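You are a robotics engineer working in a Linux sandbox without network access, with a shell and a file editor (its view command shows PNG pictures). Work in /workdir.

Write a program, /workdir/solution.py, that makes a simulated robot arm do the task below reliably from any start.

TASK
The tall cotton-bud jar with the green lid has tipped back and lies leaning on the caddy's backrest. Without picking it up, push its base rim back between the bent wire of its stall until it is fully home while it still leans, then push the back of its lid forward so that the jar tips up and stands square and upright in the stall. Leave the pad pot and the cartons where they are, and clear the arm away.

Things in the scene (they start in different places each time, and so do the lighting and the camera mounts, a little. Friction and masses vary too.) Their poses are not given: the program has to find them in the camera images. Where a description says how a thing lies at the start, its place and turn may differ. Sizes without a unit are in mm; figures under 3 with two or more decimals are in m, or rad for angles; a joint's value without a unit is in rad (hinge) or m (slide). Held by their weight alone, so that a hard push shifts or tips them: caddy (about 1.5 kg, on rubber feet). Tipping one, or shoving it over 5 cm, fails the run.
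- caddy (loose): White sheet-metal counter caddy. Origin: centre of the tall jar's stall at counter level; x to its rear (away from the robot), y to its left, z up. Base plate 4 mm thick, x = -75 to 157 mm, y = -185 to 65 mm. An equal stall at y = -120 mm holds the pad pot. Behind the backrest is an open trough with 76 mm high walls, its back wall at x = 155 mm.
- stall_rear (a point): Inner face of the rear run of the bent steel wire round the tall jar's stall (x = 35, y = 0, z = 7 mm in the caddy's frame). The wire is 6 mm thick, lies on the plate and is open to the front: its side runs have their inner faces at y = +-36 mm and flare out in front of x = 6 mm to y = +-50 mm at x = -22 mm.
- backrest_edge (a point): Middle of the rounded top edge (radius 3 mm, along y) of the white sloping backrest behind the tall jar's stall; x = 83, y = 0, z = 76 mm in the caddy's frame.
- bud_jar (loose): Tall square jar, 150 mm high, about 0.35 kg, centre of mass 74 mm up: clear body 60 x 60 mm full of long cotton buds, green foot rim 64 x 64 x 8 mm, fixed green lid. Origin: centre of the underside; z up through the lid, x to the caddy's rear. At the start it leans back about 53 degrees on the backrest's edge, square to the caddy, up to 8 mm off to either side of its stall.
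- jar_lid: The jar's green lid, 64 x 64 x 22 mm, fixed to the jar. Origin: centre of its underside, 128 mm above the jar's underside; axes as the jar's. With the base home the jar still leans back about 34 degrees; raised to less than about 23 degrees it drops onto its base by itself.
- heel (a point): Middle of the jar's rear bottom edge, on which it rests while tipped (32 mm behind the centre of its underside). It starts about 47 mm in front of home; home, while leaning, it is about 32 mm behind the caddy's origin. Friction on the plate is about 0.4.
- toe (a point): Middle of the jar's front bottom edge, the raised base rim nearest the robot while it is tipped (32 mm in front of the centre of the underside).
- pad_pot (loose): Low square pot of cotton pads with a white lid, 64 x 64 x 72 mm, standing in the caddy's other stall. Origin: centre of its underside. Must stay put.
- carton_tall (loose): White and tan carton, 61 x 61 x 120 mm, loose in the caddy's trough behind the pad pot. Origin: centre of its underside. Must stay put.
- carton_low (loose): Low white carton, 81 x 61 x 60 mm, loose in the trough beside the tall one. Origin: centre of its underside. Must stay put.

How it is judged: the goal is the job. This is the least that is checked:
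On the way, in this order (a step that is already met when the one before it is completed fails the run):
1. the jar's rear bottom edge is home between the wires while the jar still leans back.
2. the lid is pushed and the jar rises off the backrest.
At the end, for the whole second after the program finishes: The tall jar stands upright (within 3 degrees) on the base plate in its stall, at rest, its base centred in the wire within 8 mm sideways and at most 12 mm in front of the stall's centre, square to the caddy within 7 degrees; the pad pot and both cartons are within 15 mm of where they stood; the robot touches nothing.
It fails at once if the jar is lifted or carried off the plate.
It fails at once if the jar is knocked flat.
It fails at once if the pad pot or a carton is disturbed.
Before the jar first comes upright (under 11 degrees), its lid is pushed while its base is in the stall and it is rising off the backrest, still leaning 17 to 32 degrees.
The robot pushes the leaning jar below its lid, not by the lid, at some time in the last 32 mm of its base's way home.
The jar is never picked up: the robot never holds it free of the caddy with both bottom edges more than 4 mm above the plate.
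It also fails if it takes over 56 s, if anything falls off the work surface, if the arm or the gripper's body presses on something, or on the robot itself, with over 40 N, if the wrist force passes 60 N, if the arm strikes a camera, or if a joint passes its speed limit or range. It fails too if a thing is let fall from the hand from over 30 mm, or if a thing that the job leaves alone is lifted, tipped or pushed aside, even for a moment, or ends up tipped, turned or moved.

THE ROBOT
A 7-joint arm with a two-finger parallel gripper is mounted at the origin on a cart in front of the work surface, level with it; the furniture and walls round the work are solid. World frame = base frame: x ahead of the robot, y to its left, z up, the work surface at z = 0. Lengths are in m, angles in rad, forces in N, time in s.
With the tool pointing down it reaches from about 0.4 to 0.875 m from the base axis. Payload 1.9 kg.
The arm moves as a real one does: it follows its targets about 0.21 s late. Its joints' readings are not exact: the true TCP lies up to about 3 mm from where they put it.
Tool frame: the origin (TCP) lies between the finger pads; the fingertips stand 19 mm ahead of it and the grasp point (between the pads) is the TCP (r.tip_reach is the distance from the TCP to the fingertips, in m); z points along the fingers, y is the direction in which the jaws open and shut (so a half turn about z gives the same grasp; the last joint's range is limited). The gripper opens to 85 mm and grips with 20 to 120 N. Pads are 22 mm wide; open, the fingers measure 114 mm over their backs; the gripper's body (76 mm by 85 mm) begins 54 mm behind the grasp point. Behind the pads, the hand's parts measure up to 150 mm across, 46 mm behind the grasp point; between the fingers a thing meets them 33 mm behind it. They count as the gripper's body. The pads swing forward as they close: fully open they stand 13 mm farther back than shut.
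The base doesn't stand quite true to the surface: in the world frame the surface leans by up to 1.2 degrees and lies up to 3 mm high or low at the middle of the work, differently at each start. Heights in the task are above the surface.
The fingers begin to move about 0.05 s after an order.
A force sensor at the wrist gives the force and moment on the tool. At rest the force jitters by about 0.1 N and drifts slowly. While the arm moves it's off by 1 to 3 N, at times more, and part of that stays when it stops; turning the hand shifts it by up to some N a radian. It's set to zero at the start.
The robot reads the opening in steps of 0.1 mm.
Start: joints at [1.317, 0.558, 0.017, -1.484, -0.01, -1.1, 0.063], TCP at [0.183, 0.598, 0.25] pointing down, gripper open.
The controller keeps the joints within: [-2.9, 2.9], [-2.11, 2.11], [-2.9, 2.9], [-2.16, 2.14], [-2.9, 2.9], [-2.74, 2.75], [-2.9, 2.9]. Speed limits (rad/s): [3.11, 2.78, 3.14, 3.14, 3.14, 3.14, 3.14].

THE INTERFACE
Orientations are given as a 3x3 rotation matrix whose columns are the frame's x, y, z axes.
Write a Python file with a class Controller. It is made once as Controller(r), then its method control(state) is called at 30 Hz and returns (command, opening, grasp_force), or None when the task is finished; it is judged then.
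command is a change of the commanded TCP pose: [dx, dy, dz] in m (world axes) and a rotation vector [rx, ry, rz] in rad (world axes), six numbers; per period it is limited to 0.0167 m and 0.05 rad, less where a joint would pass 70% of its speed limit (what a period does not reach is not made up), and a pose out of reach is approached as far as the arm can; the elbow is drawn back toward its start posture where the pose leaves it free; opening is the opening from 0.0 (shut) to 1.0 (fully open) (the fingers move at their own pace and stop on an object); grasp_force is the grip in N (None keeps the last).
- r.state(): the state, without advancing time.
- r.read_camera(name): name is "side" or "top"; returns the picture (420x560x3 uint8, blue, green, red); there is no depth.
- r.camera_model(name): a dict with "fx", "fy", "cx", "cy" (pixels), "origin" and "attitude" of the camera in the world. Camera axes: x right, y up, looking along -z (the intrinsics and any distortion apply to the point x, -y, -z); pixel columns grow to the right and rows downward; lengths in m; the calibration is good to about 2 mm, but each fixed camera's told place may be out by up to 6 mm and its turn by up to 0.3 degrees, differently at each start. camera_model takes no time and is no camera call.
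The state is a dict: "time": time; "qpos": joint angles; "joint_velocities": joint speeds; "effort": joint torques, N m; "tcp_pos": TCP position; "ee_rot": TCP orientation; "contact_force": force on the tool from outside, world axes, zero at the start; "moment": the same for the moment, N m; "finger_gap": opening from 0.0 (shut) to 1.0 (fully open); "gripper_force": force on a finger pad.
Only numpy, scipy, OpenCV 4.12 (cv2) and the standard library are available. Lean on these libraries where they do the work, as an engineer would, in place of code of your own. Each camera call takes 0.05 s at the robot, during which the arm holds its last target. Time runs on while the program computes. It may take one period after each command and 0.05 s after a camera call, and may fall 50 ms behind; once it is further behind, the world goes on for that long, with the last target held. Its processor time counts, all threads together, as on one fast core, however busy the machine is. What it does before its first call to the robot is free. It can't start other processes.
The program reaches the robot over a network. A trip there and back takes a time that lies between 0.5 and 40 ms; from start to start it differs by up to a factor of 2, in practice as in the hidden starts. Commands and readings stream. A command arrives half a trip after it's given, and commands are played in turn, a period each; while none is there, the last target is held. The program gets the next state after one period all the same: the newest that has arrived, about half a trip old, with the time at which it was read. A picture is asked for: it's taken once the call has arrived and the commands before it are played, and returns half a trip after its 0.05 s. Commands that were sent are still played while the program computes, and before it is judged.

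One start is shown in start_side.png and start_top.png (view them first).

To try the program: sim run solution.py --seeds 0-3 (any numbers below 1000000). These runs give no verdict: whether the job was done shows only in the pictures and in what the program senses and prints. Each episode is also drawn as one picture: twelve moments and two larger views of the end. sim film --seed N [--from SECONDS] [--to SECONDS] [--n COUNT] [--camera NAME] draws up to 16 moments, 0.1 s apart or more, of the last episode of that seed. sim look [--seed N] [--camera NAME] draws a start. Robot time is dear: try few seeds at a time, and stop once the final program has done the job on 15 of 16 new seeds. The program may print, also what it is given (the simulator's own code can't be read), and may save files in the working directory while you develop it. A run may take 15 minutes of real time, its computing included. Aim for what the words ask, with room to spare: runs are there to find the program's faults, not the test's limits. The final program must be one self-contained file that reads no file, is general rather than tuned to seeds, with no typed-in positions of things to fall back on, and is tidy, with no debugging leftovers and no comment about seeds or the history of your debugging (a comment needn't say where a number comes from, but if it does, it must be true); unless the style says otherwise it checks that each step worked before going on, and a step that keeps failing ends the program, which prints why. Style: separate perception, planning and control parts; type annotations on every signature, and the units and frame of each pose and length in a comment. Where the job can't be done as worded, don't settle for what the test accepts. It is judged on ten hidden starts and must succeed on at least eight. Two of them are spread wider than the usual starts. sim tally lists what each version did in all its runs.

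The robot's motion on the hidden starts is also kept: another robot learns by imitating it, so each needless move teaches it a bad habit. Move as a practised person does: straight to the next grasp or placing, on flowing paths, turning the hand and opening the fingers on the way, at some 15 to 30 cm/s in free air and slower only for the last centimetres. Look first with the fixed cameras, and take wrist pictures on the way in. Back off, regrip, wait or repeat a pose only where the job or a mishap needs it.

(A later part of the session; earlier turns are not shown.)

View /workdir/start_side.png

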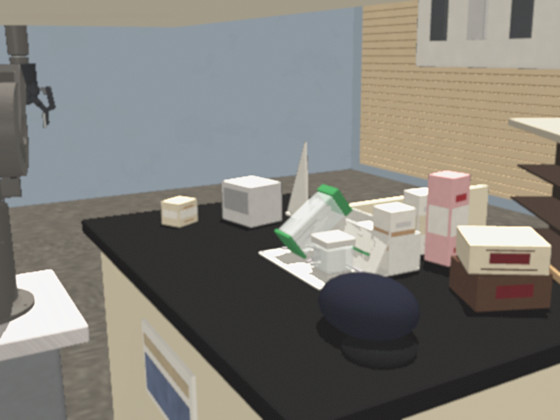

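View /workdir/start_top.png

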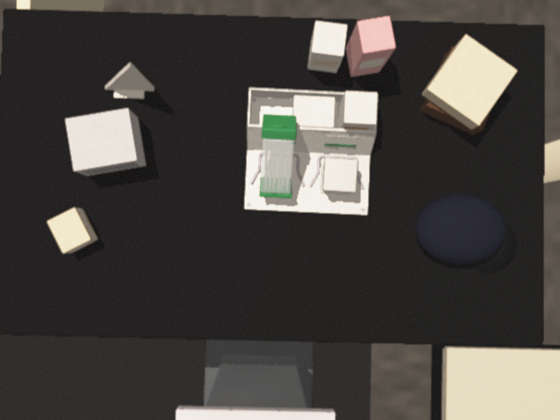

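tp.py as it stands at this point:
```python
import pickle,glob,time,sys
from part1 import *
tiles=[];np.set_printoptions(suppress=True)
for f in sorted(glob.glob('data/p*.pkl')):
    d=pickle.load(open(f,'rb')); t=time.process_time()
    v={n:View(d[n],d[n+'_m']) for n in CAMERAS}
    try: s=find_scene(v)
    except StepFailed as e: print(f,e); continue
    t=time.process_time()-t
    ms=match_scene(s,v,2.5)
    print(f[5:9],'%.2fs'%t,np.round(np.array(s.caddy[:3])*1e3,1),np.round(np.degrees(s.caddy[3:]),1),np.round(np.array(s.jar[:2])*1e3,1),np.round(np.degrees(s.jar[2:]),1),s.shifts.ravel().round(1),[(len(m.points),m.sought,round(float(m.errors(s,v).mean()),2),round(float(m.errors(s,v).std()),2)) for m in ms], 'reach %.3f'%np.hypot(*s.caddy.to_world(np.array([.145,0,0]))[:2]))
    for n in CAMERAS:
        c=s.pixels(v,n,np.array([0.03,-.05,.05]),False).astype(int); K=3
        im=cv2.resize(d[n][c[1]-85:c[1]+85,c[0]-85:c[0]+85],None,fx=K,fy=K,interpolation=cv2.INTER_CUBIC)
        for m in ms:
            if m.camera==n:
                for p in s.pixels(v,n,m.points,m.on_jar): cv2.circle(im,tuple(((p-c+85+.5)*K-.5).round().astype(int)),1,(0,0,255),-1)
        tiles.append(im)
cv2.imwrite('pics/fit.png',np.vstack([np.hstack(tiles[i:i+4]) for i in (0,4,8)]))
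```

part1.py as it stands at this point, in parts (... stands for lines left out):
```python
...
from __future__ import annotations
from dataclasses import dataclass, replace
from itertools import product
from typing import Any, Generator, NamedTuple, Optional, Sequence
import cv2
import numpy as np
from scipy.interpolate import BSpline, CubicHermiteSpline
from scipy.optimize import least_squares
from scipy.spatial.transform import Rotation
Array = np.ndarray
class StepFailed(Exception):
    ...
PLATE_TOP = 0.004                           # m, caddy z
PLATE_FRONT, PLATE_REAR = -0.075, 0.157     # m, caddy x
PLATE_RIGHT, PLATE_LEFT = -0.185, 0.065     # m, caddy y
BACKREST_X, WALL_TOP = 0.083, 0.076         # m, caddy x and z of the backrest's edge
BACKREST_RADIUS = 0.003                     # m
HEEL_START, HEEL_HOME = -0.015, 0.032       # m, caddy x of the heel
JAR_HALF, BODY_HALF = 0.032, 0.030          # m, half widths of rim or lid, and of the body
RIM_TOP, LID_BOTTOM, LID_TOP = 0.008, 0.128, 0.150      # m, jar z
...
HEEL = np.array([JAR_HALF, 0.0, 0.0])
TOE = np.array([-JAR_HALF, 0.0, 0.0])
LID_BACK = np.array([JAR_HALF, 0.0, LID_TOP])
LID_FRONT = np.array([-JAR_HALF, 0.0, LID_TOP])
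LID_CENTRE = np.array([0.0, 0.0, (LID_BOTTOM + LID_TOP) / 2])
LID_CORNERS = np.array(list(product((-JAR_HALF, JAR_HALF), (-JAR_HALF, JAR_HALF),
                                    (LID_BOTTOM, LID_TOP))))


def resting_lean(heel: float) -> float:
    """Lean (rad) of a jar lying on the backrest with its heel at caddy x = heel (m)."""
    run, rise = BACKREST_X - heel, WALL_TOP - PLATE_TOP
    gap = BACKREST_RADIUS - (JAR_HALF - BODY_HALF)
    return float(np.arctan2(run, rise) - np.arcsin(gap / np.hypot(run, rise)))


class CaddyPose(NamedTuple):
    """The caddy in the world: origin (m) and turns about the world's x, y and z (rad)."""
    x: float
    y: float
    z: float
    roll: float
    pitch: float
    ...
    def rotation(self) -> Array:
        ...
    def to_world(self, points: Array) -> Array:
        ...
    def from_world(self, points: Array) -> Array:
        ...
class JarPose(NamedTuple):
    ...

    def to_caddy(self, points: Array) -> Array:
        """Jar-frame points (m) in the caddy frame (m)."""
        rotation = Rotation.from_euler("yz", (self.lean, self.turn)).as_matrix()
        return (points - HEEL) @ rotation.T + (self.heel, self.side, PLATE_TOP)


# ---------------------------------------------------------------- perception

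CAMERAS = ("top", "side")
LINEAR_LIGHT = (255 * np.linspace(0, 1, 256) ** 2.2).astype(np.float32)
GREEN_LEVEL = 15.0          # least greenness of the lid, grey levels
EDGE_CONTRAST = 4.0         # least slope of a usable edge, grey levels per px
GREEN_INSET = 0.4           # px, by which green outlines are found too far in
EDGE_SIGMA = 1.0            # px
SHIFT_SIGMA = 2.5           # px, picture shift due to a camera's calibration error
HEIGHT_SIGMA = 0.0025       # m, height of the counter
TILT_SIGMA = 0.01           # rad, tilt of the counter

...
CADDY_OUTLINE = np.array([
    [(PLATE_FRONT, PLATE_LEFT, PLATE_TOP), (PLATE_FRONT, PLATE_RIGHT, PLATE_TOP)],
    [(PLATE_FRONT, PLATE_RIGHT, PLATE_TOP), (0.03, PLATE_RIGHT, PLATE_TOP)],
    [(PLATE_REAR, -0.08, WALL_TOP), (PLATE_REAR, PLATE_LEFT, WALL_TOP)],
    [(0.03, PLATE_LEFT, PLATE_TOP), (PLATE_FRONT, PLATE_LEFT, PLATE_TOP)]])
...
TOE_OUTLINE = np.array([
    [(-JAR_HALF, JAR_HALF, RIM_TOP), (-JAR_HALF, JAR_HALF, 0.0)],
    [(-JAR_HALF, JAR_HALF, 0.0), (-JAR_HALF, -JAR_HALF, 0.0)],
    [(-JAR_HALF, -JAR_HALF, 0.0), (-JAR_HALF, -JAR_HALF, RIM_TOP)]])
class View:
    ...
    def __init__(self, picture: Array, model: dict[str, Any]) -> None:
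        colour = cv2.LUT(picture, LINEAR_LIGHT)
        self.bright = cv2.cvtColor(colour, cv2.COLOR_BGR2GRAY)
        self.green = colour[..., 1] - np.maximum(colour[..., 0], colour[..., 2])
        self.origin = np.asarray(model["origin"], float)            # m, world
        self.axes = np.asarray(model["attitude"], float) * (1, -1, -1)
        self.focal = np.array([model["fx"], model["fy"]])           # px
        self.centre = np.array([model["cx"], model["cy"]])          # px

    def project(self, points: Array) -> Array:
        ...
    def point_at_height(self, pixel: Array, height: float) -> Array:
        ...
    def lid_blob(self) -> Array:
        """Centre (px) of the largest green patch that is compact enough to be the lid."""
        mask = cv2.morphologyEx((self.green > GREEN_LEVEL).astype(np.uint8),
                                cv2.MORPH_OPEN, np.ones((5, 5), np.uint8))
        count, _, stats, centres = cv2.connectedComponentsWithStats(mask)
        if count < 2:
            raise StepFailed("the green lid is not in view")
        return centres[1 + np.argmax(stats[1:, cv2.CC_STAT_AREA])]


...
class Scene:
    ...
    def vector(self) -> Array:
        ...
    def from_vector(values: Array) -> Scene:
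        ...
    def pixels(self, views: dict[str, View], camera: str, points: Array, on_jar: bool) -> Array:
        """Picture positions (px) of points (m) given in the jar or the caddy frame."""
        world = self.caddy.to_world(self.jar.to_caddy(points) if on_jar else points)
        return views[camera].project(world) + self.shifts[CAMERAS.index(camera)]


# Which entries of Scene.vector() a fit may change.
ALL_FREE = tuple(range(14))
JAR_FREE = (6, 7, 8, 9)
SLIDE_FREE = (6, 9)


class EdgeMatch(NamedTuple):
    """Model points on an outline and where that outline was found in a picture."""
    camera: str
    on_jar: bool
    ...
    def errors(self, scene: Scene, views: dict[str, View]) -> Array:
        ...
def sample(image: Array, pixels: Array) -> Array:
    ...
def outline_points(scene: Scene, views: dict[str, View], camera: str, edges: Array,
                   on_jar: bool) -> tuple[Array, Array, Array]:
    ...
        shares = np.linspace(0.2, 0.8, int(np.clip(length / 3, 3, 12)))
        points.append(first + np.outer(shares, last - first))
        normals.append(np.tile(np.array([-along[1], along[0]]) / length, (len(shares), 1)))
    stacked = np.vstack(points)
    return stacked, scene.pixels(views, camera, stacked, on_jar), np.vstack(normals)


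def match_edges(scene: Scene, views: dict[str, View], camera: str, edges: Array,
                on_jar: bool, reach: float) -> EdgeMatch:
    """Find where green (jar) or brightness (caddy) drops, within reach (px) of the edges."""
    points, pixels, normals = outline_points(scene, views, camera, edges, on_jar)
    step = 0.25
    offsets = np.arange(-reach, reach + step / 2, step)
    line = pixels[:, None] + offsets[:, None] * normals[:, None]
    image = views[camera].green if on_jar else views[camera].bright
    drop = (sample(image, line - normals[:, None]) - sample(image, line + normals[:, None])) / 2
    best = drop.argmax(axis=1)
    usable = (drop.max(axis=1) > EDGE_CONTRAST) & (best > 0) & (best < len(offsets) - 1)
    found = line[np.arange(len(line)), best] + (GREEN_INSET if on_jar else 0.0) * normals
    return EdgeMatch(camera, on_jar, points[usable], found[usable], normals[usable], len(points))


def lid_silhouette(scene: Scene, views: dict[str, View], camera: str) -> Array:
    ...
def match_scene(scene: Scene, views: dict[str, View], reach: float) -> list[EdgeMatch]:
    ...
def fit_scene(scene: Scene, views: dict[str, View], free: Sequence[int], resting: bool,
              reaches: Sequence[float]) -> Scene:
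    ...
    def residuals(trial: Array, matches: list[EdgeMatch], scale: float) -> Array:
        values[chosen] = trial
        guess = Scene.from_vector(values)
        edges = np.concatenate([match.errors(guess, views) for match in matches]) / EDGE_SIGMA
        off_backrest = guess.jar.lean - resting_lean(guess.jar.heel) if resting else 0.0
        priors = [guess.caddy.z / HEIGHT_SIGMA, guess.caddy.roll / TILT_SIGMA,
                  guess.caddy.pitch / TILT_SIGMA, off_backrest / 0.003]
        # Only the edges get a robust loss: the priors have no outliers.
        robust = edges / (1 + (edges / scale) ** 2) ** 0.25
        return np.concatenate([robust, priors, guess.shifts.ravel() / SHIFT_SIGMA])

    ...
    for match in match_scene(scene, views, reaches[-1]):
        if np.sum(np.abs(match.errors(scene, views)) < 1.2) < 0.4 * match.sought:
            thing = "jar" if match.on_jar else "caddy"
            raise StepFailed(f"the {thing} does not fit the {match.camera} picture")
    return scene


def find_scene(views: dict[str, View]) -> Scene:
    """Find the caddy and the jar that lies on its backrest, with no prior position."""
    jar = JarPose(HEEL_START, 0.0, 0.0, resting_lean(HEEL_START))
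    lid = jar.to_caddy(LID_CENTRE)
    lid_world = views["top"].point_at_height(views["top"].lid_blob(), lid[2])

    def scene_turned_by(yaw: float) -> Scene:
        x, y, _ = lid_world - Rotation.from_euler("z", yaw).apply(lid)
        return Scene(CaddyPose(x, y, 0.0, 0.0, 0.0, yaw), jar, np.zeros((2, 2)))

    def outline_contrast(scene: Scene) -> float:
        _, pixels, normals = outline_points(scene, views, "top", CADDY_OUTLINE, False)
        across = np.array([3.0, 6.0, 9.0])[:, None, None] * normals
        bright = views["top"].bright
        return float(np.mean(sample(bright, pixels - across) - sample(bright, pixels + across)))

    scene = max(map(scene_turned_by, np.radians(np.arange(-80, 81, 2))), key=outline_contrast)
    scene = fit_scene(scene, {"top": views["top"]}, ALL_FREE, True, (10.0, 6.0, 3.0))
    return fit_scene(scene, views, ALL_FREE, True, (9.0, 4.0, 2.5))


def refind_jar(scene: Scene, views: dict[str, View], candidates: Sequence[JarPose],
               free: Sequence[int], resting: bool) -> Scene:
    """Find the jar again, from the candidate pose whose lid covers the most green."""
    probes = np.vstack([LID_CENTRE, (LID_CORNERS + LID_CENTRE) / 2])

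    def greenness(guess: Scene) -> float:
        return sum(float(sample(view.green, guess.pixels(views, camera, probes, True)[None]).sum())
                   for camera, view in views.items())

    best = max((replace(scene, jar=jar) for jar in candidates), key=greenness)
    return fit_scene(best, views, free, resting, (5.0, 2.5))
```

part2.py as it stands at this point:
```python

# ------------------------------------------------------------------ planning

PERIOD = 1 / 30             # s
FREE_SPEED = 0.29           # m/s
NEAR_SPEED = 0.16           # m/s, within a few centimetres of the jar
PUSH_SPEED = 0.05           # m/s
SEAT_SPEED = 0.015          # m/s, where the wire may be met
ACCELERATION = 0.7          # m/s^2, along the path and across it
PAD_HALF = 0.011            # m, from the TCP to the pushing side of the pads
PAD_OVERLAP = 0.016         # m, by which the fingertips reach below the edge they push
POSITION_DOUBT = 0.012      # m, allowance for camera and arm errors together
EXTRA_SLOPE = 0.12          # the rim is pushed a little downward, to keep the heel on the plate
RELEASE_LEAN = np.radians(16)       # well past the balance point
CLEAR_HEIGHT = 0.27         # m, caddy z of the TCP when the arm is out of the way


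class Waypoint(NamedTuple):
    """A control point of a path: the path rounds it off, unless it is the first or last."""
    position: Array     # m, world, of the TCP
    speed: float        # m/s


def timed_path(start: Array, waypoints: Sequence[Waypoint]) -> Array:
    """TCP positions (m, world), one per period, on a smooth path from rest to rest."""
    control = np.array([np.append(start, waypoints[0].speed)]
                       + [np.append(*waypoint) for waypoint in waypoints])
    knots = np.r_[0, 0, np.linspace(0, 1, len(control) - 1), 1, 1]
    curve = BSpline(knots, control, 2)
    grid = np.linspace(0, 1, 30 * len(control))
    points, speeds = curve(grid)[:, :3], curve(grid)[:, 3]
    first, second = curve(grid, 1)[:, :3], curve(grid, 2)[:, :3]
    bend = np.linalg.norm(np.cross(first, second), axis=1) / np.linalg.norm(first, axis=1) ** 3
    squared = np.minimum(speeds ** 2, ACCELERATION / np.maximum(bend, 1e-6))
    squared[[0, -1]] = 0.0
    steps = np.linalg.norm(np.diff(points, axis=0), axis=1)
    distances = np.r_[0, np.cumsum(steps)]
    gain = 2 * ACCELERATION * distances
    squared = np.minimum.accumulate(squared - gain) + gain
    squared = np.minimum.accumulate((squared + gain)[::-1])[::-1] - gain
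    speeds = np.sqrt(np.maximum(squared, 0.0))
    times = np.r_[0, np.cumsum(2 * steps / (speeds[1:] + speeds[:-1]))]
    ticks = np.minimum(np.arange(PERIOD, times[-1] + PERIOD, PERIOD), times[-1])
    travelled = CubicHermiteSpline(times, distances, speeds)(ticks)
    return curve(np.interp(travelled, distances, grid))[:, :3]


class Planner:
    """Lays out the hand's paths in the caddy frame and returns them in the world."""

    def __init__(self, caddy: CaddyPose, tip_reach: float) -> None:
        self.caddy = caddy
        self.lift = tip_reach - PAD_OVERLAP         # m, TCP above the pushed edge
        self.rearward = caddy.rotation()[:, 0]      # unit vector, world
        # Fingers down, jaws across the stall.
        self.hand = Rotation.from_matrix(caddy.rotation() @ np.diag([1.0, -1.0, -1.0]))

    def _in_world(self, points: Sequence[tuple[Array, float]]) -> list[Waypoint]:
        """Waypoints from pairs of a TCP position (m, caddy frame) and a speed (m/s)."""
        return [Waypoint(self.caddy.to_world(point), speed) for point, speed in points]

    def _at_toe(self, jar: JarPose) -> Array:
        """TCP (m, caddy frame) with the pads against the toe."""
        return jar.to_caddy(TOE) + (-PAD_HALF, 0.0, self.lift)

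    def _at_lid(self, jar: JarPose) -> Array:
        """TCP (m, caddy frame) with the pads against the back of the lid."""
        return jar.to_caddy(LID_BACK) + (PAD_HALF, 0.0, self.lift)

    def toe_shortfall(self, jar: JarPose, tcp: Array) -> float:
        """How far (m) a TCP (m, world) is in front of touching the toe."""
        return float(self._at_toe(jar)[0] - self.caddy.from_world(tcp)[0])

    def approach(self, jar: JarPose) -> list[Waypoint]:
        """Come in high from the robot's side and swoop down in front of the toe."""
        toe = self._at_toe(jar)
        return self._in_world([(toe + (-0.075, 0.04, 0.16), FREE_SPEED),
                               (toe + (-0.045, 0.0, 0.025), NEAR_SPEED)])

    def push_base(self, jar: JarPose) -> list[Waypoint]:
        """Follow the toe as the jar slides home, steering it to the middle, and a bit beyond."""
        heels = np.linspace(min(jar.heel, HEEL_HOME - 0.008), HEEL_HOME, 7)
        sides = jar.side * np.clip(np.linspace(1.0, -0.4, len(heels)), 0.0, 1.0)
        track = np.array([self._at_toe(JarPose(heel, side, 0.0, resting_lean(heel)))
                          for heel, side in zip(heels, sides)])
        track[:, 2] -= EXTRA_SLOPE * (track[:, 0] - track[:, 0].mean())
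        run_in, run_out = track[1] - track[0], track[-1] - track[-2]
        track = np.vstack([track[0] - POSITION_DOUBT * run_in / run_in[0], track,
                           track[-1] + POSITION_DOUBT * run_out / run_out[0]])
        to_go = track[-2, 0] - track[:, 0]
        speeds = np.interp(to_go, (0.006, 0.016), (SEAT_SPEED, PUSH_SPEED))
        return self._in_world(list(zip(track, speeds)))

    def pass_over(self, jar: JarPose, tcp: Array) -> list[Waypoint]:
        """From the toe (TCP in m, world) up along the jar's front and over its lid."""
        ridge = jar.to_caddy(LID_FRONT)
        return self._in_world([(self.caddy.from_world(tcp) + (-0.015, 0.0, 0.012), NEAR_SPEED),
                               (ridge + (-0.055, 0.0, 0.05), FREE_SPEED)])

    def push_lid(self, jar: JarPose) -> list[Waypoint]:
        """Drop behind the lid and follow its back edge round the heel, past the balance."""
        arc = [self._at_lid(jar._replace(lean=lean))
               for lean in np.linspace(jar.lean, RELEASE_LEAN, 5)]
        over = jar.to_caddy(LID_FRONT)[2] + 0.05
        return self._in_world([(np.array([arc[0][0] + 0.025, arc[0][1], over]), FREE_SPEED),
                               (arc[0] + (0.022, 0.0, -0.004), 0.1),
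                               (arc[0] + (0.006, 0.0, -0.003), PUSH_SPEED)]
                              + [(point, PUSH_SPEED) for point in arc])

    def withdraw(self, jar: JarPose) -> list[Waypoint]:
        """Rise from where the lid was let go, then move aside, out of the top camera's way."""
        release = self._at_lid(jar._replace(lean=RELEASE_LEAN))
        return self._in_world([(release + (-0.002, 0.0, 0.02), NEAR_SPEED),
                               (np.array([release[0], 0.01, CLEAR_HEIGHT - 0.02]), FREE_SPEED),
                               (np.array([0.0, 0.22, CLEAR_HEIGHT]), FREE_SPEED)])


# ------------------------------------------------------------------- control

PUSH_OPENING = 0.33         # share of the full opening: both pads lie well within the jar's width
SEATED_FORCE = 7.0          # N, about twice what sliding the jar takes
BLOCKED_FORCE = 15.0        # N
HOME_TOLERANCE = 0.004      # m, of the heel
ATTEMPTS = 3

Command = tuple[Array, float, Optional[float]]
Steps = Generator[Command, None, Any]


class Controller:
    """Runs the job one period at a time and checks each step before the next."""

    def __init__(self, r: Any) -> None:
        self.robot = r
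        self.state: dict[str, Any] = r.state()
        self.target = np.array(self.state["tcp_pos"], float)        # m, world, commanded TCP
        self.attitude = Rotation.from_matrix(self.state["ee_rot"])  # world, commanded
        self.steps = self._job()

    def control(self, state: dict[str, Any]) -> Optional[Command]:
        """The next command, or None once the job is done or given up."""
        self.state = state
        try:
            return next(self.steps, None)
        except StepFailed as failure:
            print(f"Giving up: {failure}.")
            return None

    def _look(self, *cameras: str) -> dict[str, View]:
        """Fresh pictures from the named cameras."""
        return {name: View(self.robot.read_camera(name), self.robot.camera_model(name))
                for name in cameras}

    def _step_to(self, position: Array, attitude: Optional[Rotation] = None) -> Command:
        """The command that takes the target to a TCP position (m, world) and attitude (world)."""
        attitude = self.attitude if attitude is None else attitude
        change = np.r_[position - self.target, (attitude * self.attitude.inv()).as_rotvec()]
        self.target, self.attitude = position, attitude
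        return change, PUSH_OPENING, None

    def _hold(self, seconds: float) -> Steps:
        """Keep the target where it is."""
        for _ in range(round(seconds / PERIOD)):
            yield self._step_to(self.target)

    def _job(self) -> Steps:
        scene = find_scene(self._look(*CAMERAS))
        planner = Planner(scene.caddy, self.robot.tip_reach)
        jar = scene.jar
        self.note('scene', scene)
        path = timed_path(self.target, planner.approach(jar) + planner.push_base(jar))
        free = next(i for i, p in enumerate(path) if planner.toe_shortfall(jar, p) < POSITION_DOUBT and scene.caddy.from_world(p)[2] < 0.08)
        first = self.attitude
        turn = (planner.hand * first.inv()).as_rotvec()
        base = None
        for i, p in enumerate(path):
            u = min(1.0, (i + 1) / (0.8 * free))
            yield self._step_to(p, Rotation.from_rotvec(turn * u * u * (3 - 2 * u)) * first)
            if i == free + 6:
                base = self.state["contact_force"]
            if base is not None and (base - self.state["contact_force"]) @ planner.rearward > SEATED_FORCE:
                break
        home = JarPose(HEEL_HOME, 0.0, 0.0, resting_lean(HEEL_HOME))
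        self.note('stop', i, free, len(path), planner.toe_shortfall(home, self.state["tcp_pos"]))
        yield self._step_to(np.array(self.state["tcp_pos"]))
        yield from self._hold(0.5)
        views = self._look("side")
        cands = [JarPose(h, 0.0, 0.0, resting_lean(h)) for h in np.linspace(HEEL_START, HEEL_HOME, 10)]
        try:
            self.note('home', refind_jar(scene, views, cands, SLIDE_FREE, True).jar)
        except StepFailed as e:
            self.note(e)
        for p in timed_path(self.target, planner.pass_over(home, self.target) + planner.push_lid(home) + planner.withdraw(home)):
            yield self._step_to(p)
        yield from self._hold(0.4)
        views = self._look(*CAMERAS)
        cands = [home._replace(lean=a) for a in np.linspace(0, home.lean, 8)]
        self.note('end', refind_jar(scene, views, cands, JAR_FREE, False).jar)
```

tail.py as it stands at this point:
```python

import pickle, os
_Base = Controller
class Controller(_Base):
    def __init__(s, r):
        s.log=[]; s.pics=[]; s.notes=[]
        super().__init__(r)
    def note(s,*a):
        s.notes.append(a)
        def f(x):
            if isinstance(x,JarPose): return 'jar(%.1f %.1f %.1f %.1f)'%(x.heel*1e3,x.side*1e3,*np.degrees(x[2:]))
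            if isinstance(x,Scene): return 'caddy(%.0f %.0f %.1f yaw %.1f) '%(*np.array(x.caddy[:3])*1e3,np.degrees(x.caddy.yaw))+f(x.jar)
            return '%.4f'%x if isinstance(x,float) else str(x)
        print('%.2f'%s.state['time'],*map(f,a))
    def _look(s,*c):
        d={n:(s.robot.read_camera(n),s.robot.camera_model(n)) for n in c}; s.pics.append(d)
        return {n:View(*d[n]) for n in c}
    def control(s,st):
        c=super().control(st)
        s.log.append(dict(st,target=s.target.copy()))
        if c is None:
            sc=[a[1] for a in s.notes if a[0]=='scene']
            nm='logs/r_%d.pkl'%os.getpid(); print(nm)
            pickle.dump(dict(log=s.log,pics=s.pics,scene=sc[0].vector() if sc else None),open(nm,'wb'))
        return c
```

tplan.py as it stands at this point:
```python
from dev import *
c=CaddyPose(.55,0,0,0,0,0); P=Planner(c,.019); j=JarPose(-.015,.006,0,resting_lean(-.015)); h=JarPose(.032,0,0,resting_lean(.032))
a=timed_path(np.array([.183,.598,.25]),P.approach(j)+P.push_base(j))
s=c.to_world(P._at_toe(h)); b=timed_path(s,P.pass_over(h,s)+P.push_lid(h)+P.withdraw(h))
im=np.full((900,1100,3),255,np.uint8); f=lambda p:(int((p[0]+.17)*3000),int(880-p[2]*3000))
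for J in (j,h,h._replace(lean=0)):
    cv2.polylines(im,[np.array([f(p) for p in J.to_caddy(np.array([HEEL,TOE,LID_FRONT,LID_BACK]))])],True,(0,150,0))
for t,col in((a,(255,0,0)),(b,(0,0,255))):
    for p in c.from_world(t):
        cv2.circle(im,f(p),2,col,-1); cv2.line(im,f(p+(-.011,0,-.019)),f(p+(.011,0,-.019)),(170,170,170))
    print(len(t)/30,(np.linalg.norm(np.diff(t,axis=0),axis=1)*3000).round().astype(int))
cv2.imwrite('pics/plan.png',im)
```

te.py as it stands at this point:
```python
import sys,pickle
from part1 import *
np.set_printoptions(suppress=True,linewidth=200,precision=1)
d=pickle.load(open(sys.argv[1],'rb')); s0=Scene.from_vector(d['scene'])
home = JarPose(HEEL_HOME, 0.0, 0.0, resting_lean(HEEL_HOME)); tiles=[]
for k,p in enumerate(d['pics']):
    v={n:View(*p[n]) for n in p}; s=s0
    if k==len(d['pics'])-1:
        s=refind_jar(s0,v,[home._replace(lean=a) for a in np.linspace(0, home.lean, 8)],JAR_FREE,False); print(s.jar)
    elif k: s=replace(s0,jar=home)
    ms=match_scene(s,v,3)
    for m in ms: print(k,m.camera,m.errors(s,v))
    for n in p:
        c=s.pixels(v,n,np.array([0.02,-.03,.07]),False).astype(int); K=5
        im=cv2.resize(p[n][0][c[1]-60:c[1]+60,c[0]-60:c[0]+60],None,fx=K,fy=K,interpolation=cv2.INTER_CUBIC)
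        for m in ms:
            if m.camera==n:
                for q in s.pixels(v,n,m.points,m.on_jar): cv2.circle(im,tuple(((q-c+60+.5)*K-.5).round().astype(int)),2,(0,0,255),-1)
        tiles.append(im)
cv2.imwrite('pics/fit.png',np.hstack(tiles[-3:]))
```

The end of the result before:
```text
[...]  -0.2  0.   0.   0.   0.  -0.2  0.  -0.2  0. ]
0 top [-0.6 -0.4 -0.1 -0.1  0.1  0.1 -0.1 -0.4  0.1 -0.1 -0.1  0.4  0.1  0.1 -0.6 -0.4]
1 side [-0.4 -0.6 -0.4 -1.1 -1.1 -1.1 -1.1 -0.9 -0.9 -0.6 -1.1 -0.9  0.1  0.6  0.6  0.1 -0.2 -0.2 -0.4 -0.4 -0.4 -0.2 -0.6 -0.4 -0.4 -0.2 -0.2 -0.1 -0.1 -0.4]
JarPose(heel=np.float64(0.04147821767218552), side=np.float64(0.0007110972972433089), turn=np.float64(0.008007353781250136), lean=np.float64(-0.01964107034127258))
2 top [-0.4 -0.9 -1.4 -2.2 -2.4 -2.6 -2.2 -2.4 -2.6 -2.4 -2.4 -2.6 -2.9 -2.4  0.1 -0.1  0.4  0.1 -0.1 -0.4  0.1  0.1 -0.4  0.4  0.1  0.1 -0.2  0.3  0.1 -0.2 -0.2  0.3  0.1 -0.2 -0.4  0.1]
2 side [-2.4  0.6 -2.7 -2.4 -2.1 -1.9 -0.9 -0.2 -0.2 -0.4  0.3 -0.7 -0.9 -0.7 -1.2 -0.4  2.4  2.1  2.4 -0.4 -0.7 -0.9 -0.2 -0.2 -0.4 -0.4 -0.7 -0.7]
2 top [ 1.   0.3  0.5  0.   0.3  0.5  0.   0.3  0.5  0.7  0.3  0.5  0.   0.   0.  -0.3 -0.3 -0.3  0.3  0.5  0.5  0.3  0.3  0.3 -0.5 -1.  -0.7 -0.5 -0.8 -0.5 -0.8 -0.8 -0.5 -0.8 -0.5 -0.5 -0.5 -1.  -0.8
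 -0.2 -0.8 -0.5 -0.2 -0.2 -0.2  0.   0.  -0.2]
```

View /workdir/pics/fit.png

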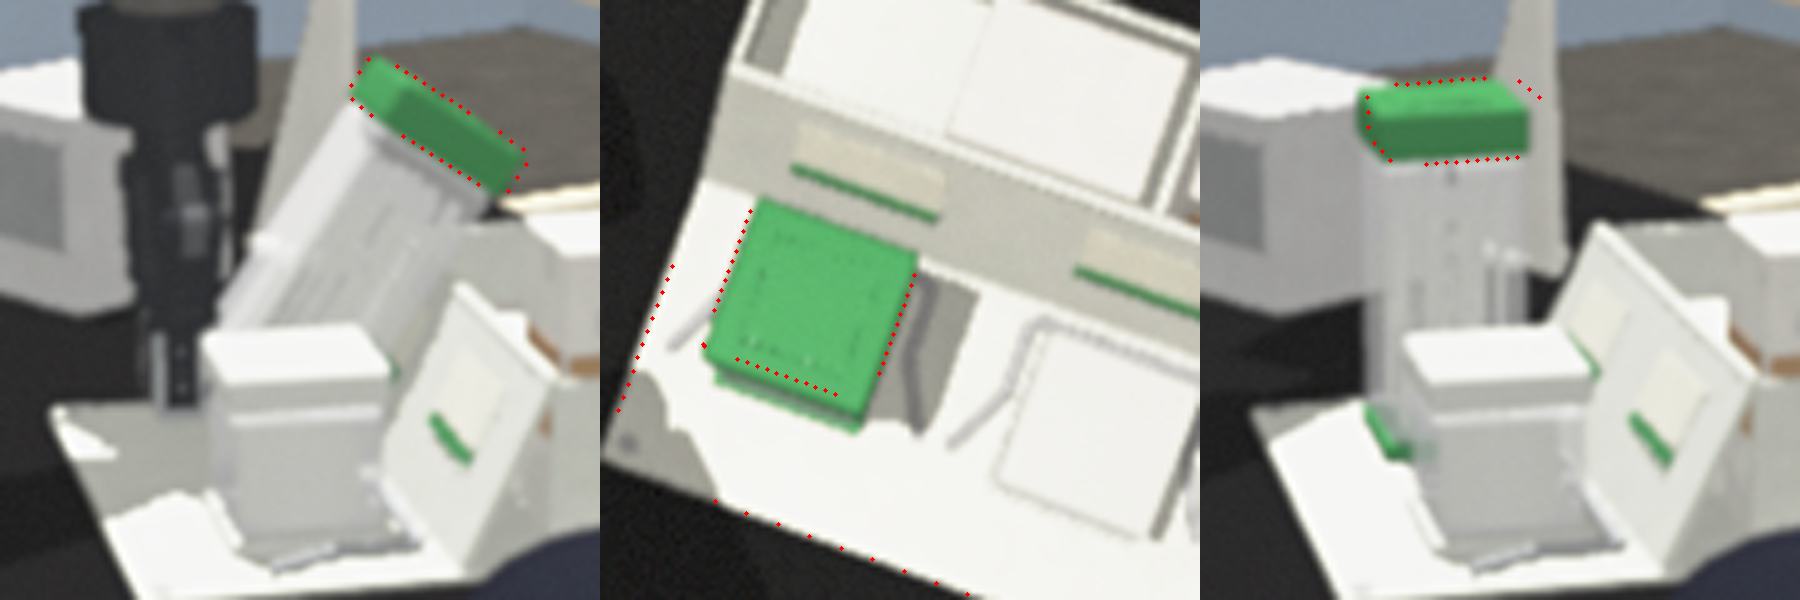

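```bash
cd /workdir; python3 - <<'E'
s=open('part1.py').read()
a=s.index("def find_scene")
s=s[:a]+'''def find_scene(views: dict[str, View]) -> Scene:
    """Find the caddy and the jar that lies on its backrest, with no prior position."""
    jar = resting_jar(HEEL_START)
    lid = jar.to_caddy(LID_CENTRE)
    lid_world = views["top"].point_at_height(views["top"].lid_blob(), lid[2])

    def turned_by(yaw: float) -> Scene:
        x, y, _ = lid_world - Rotation.from_euler("z", yaw).apply(lid)
        return Scene(CaddyPose(x, y, 0.0, 0.0, 0.0, yaw), jar, np.zeros((2, 2)))

    def score(guess: Scene) -> float:
        return outline_contrast(guess, views, "top", CADDY_OUTLINE, False, (3.0, 6.0, 9.0))

    scene = max(map(turned_by, np.radians(np.arange(-80, 81, 2))), key=score)
    scene = fit_scene(scene, {"top": views["top"]}, ALL_FREE, True, (10.0, 6.0, 3.0))
    try:
        return fit_scene(scene, views, ALL_FREE, True, (9.0, 4.0, 2.5))
    except StepFailed as failure:
        print(f"Going by the top camera alone: {failure}.")
        return scene


def refind_jar(scene: Scene, views: dict[str, View], candidates: Sequence[JarPose],
               free: Sequence[int], resting: bool) -> Scene:
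    """Find the jar again, starting from the candidate whose lid suits the pictures best."""

    def score(guess: Scene) -> float:
        return sum(outline_contrast(guess, views, camera, lid_silhouette(guess, views, camera),
                                    True, (1.5, 3.0)) for camera in views)

    best = max((replace(scene, jar=jar) for jar in candidates), key=score)
    return fit_scene(best, views, free, resting, (3.5, 2.5))


def find_pushed_jar(scene: Scene, views: dict[str, View]) -> JarPose:
    """How far the jar has slid along the backrest, taken to be in the middle of its lane."""
    candidates = [resting_jar(heel) for heel in np.linspace(HEEL_START, HEEL_HOME, 7)]
    return refind_jar(scene, views, candidates, SLIDE_FREE, True).jar


def find_tipped_jar(scene: Scene, views: dict[str, View]) -> JarPose:
    """Where the jar is after the push on its lid, be it standing or back on the backrest."""
    heels = np.linspace(HEEL_START, HEEL_HOME, 9)
    candidates = [JarPose(heel, 0.0, 0.0, 0.0) for heel in heels] + list(map(resting_jar, heels))
    return refind_jar(scene, views, candidates, LOOSE_FREE, False).jar

'''
s=s.replace('''def match_edges(''','''def outline_contrast(scene: Scene, views: dict[str, View], camera: str, edges: Array,
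                     on_jar: bool, widths: Sequence[float]) -> float:
    """Mean green (jar) or brightness (caddy) at some widths (px) inside edges, less outside."""
    _, pixels, normals = outline_points(scene, views, camera, edges, on_jar)
    image = views[camera].green if on_jar else views[camera].bright
    across = np.multiply.outer(widths, normals)
    return float(np.mean(sample(image, pixels - across) - sample(image, pixels + across)))


def match_edges(''')
s=s.replace('''JAR_FREE = (6, 7, 8, 9)
SLIDE_FREE = (6, 9)''','''LOOSE_FREE = (0, 1, 5, 6, 7, 8, 9)      # the jar, and the caddy's place on the counter
SLIDE_FREE = (6, 9)                     # the jar's heel and lean''')
a=s.index("def resting_lean"); b=s.index("class CaddyPose")
s=s[:a]+s[b:]
s=s.replace('''

# ---------------------------------------------------------------- perception''','''

def resting_jar(heel: float, side: float = 0.0) -> JarPose:
    """The jar lying square on the backrest with its heel at caddy x = heel, y = side (m)."""
    run, rise = BACKREST_X - heel, WALL_TOP - PLATE_TOP
    gap = BACKREST_RADIUS - (JAR_HALF - BODY_HALF)
    lean = np.arctan2(run, rise) - np.arcsin(gap / np.hypot(run, rise))
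    return JarPose(heel, side, 0.0, float(lean))


# ---------------------------------------------------------------- perception''')
s=s.replace("resting_lean(guess.jar.heel)","resting_jar(guess.jar.heel).lean")
import re
s=re.sub(r"GREEN_LEVEL = .*\n","GREEN_SHARE = 0.35          # least share of the lid's green light that exceeds its red and blue\n",s)
s=s.replace("EDGE_CONTRAST = 4.0 ","EDGE_CONTRAST = 2.0 ")
s=s.replace("        self.origin = np.asarray","        self.green_mask = self.green > GREEN_SHARE * colour[..., 1] + 2.0\n        self.origin = np.asarray")
s=s.replace("""cv2.morphologyEx((self.green > GREEN_LEVEL).astype(np.uint8),
                                cv2.MORPH_OPEN, np.ones""","""cv2.morphologyEx(self.green_mask.astype(np.uint8), cv2.MORPH_OPEN,
                                np.ones""")
open('part1.py','w').write(s)

s=open('part2.py').read()
s=s[:s.index("class Planner:")]
s=s.replace("SEAT_SPEED = 0.015 ","SEAT_SPEED = 0.014 ")
s+='''class Planner:
    """Lays out the hand's paths in the caddy frame and returns them in the world."""

    def __init__(self, caddy: CaddyPose, tip_reach: float) -> None:
        self.caddy = caddy
        self.lift = tip_reach - PAD_OVERLAP         # m, TCP above the pushed edge
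        self.rearward = caddy.rotation()[:, 0]      # unit vector, world
        # The hand in the world: fingers down, jaws across the stall.
        self.hand = Rotation.from_matrix(caddy.rotation() @ np.diag([1.0, -1.0, -1.0]))

    def _in_world(self, points: Sequence[tuple[Array, float]]) -> list[Waypoint]:
        """Waypoints from pairs of a TCP position (m, caddy frame) and a speed (m/s)."""
        return [Waypoint(self.caddy.to_world(point), speed) for point, speed in points]

    def _at_toe(self, jar: JarPose) -> Array:
        """TCP (m, caddy frame) with the pads against the toe."""
        return jar.to_caddy(TOE) + (-PAD_HALF, 0.0, self.lift)

    def _at_lid(self, jar: JarPose) -> Array:
        """TCP (m, caddy frame) with the pads against the back of the lid."""
        return jar.to_caddy(LID_BACK) + (PAD_HALF, 0.0, self.lift)

    def from_toe(self, jar: JarPose, tcp: Array) -> Array:
        """Offset (m, caddy axes) of a TCP (m, world) from where the pads touch the toe."""
        return self.caddy.from_world(tcp) - self._at_toe(jar)

    def register_touch(self, jar: JarPose, tcp: Array) -> None:
        """Correct the caddy's depth from a TCP (m, world) at which the pads touched the toe."""
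        error = np.clip(self.from_toe(jar, tcp)[0], -POSITION_DOUBT, POSITION_DOUBT)
        x, y, z = self.caddy[:3] + error * self.rearward
        self.caddy = self.caddy._replace(x=x, y=y, z=z)

    def approach(self, jar: JarPose, tcp: Array) -> list[Waypoint]:
        """From a high TCP (m, world), over the counter's clutter and down in front of the toe."""
        ahead = self._at_toe(jar) + (-0.06, 0.0, 0.025)
        bend = ahead + (self.caddy.from_world(tcp) - ahead) * (0.22, 0.22, 0.8)
        return self._in_world([(bend, FREE_SPEED), (ahead, NEAR_SPEED)])

    def push_base(self, jar: JarPose) -> list[Waypoint]:
        """Follow the toe as the jar slides home, steering it to the middle, and a bit beyond."""
        heels = np.linspace(min(jar.heel, HEEL_HOME - 0.008), HEEL_HOME, 7)
        sides = jar.side * np.clip(np.linspace(1.0, -0.4, len(heels)), 0.0, 1.0)
        track = np.array([self._at_toe(resting_jar(*place)) for place in zip(heels, sides)])
        track[:, 2] -= EXTRA_SLOPE * (track[:, 0] - track[:, 0].mean())
        track = np.vstack([track[0] + POSITION_DOUBT * np.array([-1.0, 0.0, 0.35]), track,
                           track[-1] + POSITION_DOUBT * np.array([1.0, 0.0, -0.6])])
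        to_go = track[-2, 0] - track[:, 0]
        speeds = np.interp(to_go, (0.007, 0.018), (SEAT_SPEED, PUSH_SPEED))
        return self._in_world(list(zip(track, speeds)))

    def ease_off(self, tcp: Array) -> Array:
        """A TCP (m, world) that takes the load off the toe, from the TCP (m, world) pressing it."""
        return self.caddy.to_world(self.caddy.from_world(tcp) + (-0.005, 0.0, 0.002))

    def pass_over(self, jar: JarPose) -> list[Waypoint]:
        """From the toe up along the jar's front and over its lid."""
        return self._in_world([(self._at_toe(jar) + (-0.012, 0.0, 0.025), NEAR_SPEED),
                               (jar.to_caddy(LID_FRONT) + (-0.045, 0.0, 0.05), FREE_SPEED)])

    def push_lid(self, jar: JarPose) -> list[Waypoint]:
        """Drop behind the lid and follow its back edge round the heel, past the balance."""
        arc = [self._at_lid(jar._replace(lean=lean))
               for lean in np.linspace(jar.lean, RELEASE_LEAN, 5)]
        over = jar.to_caddy(LID_FRONT)[2] + 0.045
        return self._in_world([(np.array([arc[0][0] + 0.025, arc[0][1], over]), FREE_SPEED),
                               (arc[0] + (0.022, 0.0, -0.003), 2 * PUSH_SPEED),
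                               (arc[0] + (0.006, 0.0, -0.002), PUSH_SPEED)]
                              + [(point, PUSH_SPEED) for point in arc])

    def withdraw(self, jar: JarPose) -> list[Waypoint]:
        """Rise from where the lid was let go, curving aside out of the top camera's way."""
        release = self._at_lid(jar._replace(lean=RELEASE_LEAN))
        return self._in_world([(release + (-0.003, 0.0, 0.025), NEAR_SPEED),
                               (np.array([release[0] - 0.01, 0.04, CLEAR_HEIGHT]), FREE_SPEED),
                               (np.array([-0.02, 0.2, CLEAR_HEIGHT]), FREE_SPEED)])


# ------------------------------------------------------------------- control

PUSH_OPENING = 0.33         # share of the full opening: both pads lie well within the jar's width
SEATING_FORCES = (6.0, 9.0, 12.0)       # N, that end the first and any further push on the base
BLOCKED_FORCE = 15.0        # N, that counts as a collision where no firm contact is planned
HOME_TOLERANCE = 0.004      # m, of the heel
LID_ATTEMPTS = 3

Command = tuple[Array, float, Optional[float]]
Steps = Generator[Command, None, Any]


def stands_in_stall(jar: JarPose) -> bool:
    """Whether the jar is upright, square and centred in its stall."""
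    x, y, _ = jar.to_caddy(LID_CENTRE)
    return bool(abs(jar.lean) < np.radians(3) and abs(jar.turn) < np.radians(6)
                and abs(x) < 0.01 and abs(y) < 0.007)


class Controller:
    """Runs the job one period at a time and checks each step before the next."""

    def __init__(self, r: Any) -> None:
        self.robot = r
        self.state: dict[str, Any] = r.state()
        self.target = np.array(self.state["tcp_pos"], float)        # m, world, commanded TCP
        self.attitude = Rotation.from_matrix(self.state["ee_rot"])  # world, commanded
        self.force_zero = np.array(self.state["contact_force"])     # N, world, reading when free
        self.steps = self._job()

    def control(self, state: dict[str, Any]) -> Optional[Command]:
        """The next command, or None once the job is done or given up."""
        self.state = state
        try:
            return next(self.steps, None)
        except StepFailed as failure:
            print(f"Giving up: {failure}.")
            return None

    def _look(self, *cameras: str) -> dict[str, View]:
        """Fresh pictures from the named cameras."""
        return {name: View(self.robot.read_camera(name), self.robot.camera_model(name))
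                for name in cameras}

    def _load(self) -> Array:
        """The force on the hand (N, world), less the sensor's offset."""
        return self.state["contact_force"] - self.force_zero

    def _step_to(self, position: Array, attitude: Optional[Rotation] = None) -> Command:
        """The command that takes the target to a TCP position (m, world) and attitude (world)."""
        attitude = self.attitude if attitude is None else attitude
        change = np.r_[position - self.target, (attitude * self.attitude.inv()).as_rotvec()]
        self.target, self.attitude = position, attitude
        return change, PUSH_OPENING, None

    def _stop_if_blocked(self, trail: Array) -> Steps:
        """On a collision, go back along the last of the targets given (m, world) and give up."""
        if np.linalg.norm(self._load()) > BLOCKED_FORCE:
            for position in trail[:-16:-1]:
                yield self._step_to(position)
            raise StepFailed("the hand ran into something")

    def _follow(self, waypoints: Sequence[Waypoint]) -> Steps:
        """Follow a path on which only light contact is expected, and let the arm catch up."""
        path = timed_path(self.target, waypoints)
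        path = np.vstack([path, np.tile(path[-1], (6, 1))])
        for count, position in enumerate(path, start=1):
            yield self._step_to(position)
            yield from self._stop_if_blocked(path[:count])

    def _push_until_felt(self, planner: Planner, jar: JarPose, lead_in: list[Waypoint],
                         force: float) -> Steps:
        """Push the base until it resists with a force (N); return whether it did."""
        path = timed_path(self.target, lead_in + planner.push_base(jar))
        first = self.attitude
        turn = (planner.hand * first.inv()).as_rotvec()
        turn_periods = max(1, np.argmax(np.linalg.norm(planner.from_toe(jar, path), axis=1) < 0.1))
        near = not lead_in
        for count, position in enumerate(path, start=1):
            share = min(1.0, count / turn_periods)
            attitude = Rotation.from_rotvec(turn * share ** 2 * (3 - 2 * share)) * first
            yield self._step_to(position, attitude)
            distance = np.linalg.norm(planner.from_toe(jar, self.state["tcp_pos"]))
            near = near or distance < 1.5 * POSITION_DOUBT
            if near and -self._load() @ planner.rearward > force:
                return True
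            yield from self._stop_if_blocked(path[:count])
            if not near:
                self.force_zero = self.force_zero + 0.15 * self._load()
        return False

    def _seat_base(self, scene: Scene, planner: Planner, jar: JarPose) -> Steps:
        """Slide the leaning jar home, confirm it by feel and by sight, and return its pose."""
        home = resting_jar(HEEL_HOME)
        lead_in = planner.approach(jar, self.target)
        for force in SEATING_FORCES:
            felt = yield from self._push_until_felt(planner, jar, lead_in, force)
            stop = np.array(self.state["tcp_pos"])
            yield self._step_to(planner.ease_off(stop))
            try:
                jar = find_pushed_jar(scene, self._look("side"))
            except StepFailed:
                # The hand can hide the lid; a firm stop at the expected depth must then do.
                if not felt or abs(planner.from_toe(home, stop)[0]) > POSITION_DOUBT:
                    raise
                jar = home
            planner.register_touch(jar, stop)
            if felt and jar.heel > HEEL_HOME - HOME_TOLERANCE:
                return home
            lead_in = []
        raise StepFailed("the jar's base does not go home")

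    def _job(self) -> Steps:
        """Look, seat the base, tip the jar up, clear away and check the result."""
        scene = find_scene(self._look(*CAMERAS))
        planner = Planner(scene.caddy, self.robot.tip_reach)
        jar = scene.jar
        for _ in range(LID_ATTEMPTS):
            lead_in = []
            if jar.heel < HEEL_HOME - HOME_TOLERANCE:
                jar = yield from self._seat_base(scene, planner, jar)
                lead_in = planner.pass_over(jar)
            yield from self._follow(lead_in + planner.push_lid(jar) + planner.withdraw(jar))
            jar = find_tipped_jar(scene, self._look(*CAMERAS))
            if stands_in_stall(jar):
                print("The jar stands in its stall.")
                return
            if jar.lean < RELEASE_LEAN:
                raise StepFailed("the jar is up, but not square in its stall")
        raise StepFailed("the jar stays on the backrest when its lid is pushed")
'''
open('part2.py','w').write(s)

s=open('tail.py').read()
s=s.replace("        super().__init__(r)\n","        global CTL; CTL=s\n        super().__init__(r)\n")
s+='''
def _wrap(name,tag):
    f=globals()[name]
    def g(*a):
        try: x=f(*a)
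        except StepFailed as e:
            CTL.note(tag,'FAILED',e); raise
        CTL.note(tag,x)
        if tag=='end': CTL.note('lid centre',(x.to_caddy(LID_CENTRE)*1e3).round(1))
        return x
    globals()[name]=g
_wrap('find_scene','scene');_wrap('find_pushed_jar','home');_wrap('find_tipped_jar','end')
_rt=Planner.register_touch
def rt(s,jar,tcp):
    CTL.note('touch',(s.from_toe(resting_jar(HEEL_HOME),tcp)*1e3).round(1)); _rt(s,jar,tcp)
Planner.register_touch=rt
'''
open('tail.py','w').write(s)
s=open('tplan.py').read()
s=s.replace("JarPose(-.015,.006,0,resting_lean(-.015))","resting_jar(-.015,.006)").replace("JarPose(.032,0,0,resting_lean(.032))","resting_jar(.032)").replace("P.approach(j)","P.approach(j,np.array([.183,.598,.25]))").replace("timed_path(s,P.pass_over(h,s)","timed_path(P.ease_off(s),P.pass_over(h)")
open('tplan.py','w').write(s)
s=open('te.py').read()
s=s.replace("JarPose(HEEL_HOME, 0.0, 0.0, resting_lean(HEEL_HOME))","resting_jar(HEEL_HOME)").replace("refind_jar(s0,v,[home._replace(lean=a) for a in np.linspace(0, home.lean, 8)],JAR_FREE,False)","replace(s0,jar=find_tipped_jar(s0,v))").replace("elif k: s=replace(s0,jar=home)","elif k: s=replace(s0,jar=find_pushed_jar(s0,v)); print(s.jar)").replace("    for m in ms: print(k,m.camera,m.errors(s,v))\n","")
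open('te.py','w').write(s)
E
cat part1.py part2.py tail.py > dev.py; python3 tplan.py; python3 tp.py | cut -c1-110; python3 te.py $(ls -t logs/*|head -1)
```

View /workdir/pics/plan.png

```text
6.033333333333333 [ 4  6  8 11 13 15 17 20 22 24 27 28 28 29 29 29 29 29 29 29 29 29 29 29
 29 29 29 29 29 29 28 29 28 29 28 28 28 28 28 28 28 28 28 28 27 28 27 27
 27 27 27 27 27 27 26 26 26 26 26 26 25 25 25 24 24 24 24 23 22 22 22 21
 21 20 20 19 19 18 17 17 16 16 15 15 14 13 13 12 11 10 10  9  8  8  7  7
  7  6  6  6  5  5  5  5  5  5  5  5  5  5  5  5  5  5  5  5  5  4  4  4
  4  3  3  3  3  2  2  2  2  2  2  2  2  2  2  1  1  1  1  1  1  1  1  1
  1  1  1  1  1  1  1  1  1  1  1  1  1  1  1  1  1  1  1  1  1  1  1  1
  1  1  1  1  1  1  1  1  1  1  1  0]
4.766666666666667 [ 4  6  8 10 13 15 17 17 17 18 18 19 19 20 20 21 21 22 22 23 24 24 25 26
 26 26 25 25 24 25 25 26 27 28 29 29 27 24 22 20 18 16 15 15 15 16 17 19
 18 16 15 14 13 12 10  8  6  5  6  7  6  6  5  5  5  5  5  5  5  5  5  5
  5  5  5  5  5  5  5  5  5  5  5  5  5  5  5  5  5  5  5  5  5  5  6  7
  8  9 10 11 13 14 15 16 17 18 19 20 20 18 16 15 17 19 21 23 25 26 27 27
 27 28 28 28 28 28 28 29 29 28 26 24 22 19 17 15 12 10  8  5  3  1]
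p000 0.07s [596.7  96.   -0.6] [ 0.1  0.8 17.6] [-15.2  -1.4] [ 0.2 53.4] [-1.3  2.8  2.8  2. ] [(38, 38, 0.23
p001 0.07s [594.6   1.2   1.6] [ -0.    0.5 -20.1] [-15.2   6.1] [ 0.5 53.3] [-0.  -0.6 -1.4  0.9] [(38, 38, 0
p002 0.06s [525.6 -51.9  -1. ] [-0.2 -0.2  3.3] [-15.2  -1.3] [-0.2 53.2] [-0.  -0.5 -0.2  2. ] [(38, 38, 0.09
p003 0.07s [618.1  40.1   1.1] [  0.2   0.3 -16.4] [-14.5   3.1] [-0.  53.1] [ 0.6 -0.8 -1.8 -1.9] [(37, 37, 0
p004 0.07s [492.9  16.7  -0.5] [ 0.3  0.1 -8.5] [-14.4  -3.4] [-0.5 53.1] [ 0.3  0.1 -0.9 -2.4] [(39, 39, 0.15
p005 0.06s [613.7 -80.3  -0.4] [ -0.1   0.5 -17.2] [-14.8  -1.5] [ 0.3 53.2] [-0.4  2.1  1.2 -0.7] [(38, 38, 0
p006 0.06s [503.2 -42.8   2.5] [-0.1  0.7 -5. ] [-15.3   2.2] [ 0.1 53.4] [ 0.6  1.1 -0.4 -2.3] [(37, 37, 0.09
p007 0.07s [576.6 -35.2   0.2] [  0.2  -0.1 -10.8] [-15.3   4.6] [-0.6 53.3] [ 0.6 -1.4 -2.  -1. ] [(38, 38, 0
p008 0.07s [598.8 -31.4  -0.4] [-0.   0.6 10.8] [-14.6   6.8] [ 0.3 53.2] [ 1.4 -1.9 -3.2  1.5] [(37, 37, 0.11
p009 0.07s [497.4  33.9   0.2] [-0.1  0.6 11.2] [-15.3  -2.1] [ 0.3 53.4] [-0.2  1.3  0.9  1.4] [(38, 38, 0.05
JarPose(heel=np.float64(0.03217482887828255), side=np.float64(0.0), turn=np.float64(0.0), lean=np.float64(0.6023759853377763))
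JarPose(heel=np.float64(0.03699993405988471), side=np.float64(0.0006998609810469583), turn=np.float64(0.01151274917588315), lean=np.float64(-0.032337169236866664))
```

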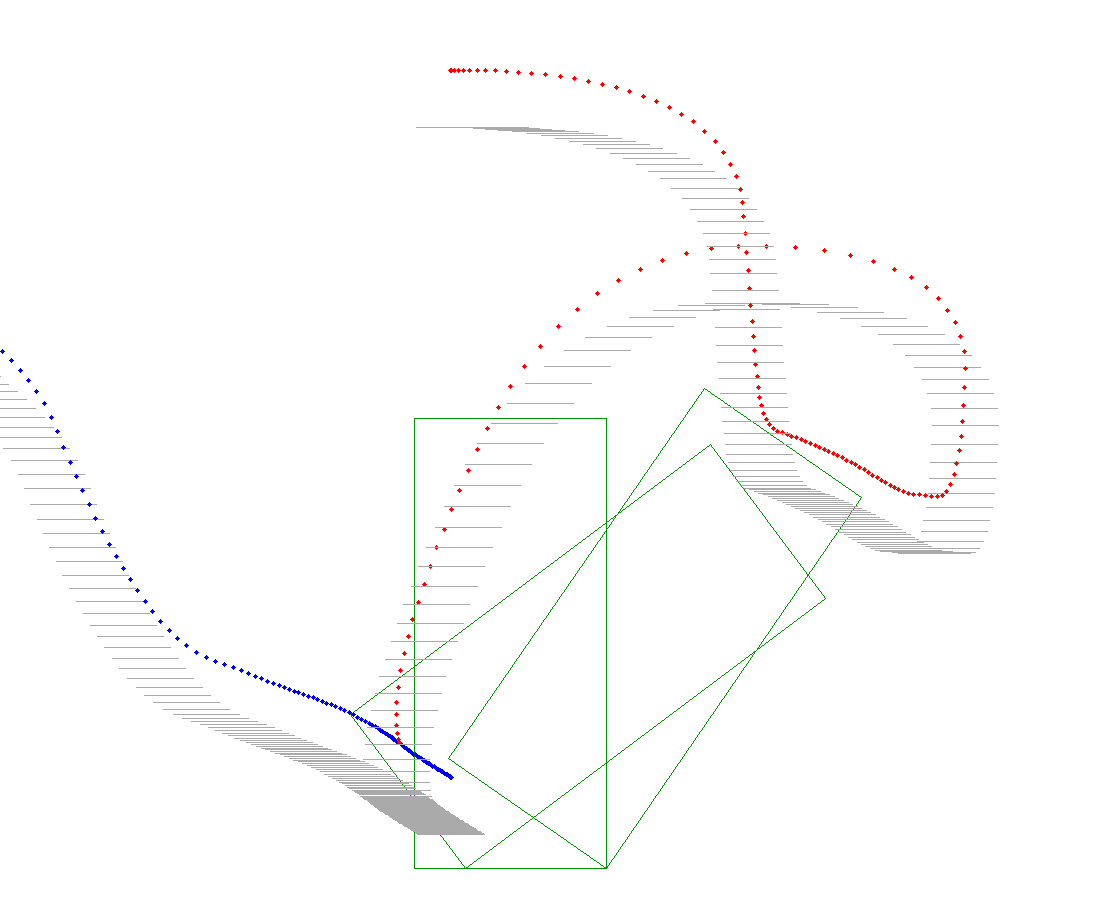

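```bash
cd /workdir; sed -i 's/(-0.012, 0.0, 0.025), NEAR/(-0.016, 0.0, 0.022), NEAR/' part2.py; cat part1.py part2.py tail.py > dev.py; sim run dev.py --seeds 1-4
```

```text
seed 1: ran (11.8 s, 0.07 s of it while the program computed)
  peaks (forces smoothed over 0.04 s; joint_speed as a share of its limit): {'wrist_N': 13.06, 'joint_speed': 0.28}
  printed:
    0.00 scene caddy(597 96 -0.6 yaw 17.6) jar(-15.2 -1.4 0.2 53.4)
    5.35 home jar(31.7 0.0 0.0 34.9)
    5.35 touch [ 0.3  0.2 -1.3]
    10.38 end jar(34.3 -0.3 2.5 -0.4)
    10.38 lid centre [  1.4  -1.7 142.8]
    The jar stands in its stall.
    logs/r_1395.pkl
seed 2: ran (11.75 s, 0.08 s of it while the program computed)
  peaks (forces smoothed over 0.04 s; joint_speed as a share of its limit): {'wrist_N': 13.83, 'joint_speed': 0.27}
  printed:
    0.00 scene caddy(618 40 1.1 yaw -16.4) jar(-14.5 3.1 -0.0 53.1)
    5.33 home jar(33.3 0.0 0.0 34.0)
    5.33 touch [-0.1  0.2 -1.2]
    10.34 end jar(35.3 -0.3 -0.1 -0.9)
    10.34 lid centre [  1.2  -0.2 142.5]
    The jar stands in its stall.
    logs/r_1397.pkl
seed 3: ran (12.44 s, 0.07 s of it while the program computed)
  peaks (forces smoothed over 0.04 s; joint_speed as a share of its limit): {'wrist_N': 12.42, 'joint_speed': 0.24}
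  printed:
    0.00 scene caddy(526 -52 -1.0 yaw 3.3) jar(-15.2 -1.3 -0.2 53.2)
    5.98 home jar(32.7 0.0 0.0 34.3)
    5.98 touch [ 4.7  0.3 -4. ]
    11.03 end jar(36.1 -2.5 -0.0 -2.0)
    11.03 lid centre [ -0.8  -2.4 141.8]
    The jar stands in its stall.
    logs/r_1396.pkl
seed 4: ran (7.47 s, 0.07 s of it while the program computed)
  peaks (forces smoothed over 0.04 s; joint_speed as a share of its limit): {'wrist_N': 21.2, 'joint_speed': 0.18}
  printed:
    0.00 scene caddy(614 -80 -0.4 yaw -17.2) jar(-14.8 -1.5 0.3 53.2)
    6.05 home jar(32.8 0.0 0.0 34.2)
    6.05 touch [ 4.4  0.3 -3.9]
    Giving up: the hand ran into something.
    logs/r_1399.pkl
seed 1 drawn, picture: /workdir/pics/film_15_1.png
seed 2 drawn, picture: /workdir/pics/film_15_2.png
seed 3 drawn, picture: /workdir/pics/film_15_3.png
seed 4 drawn, picture: /workdir/pics/film_15_4.png
4 run
```

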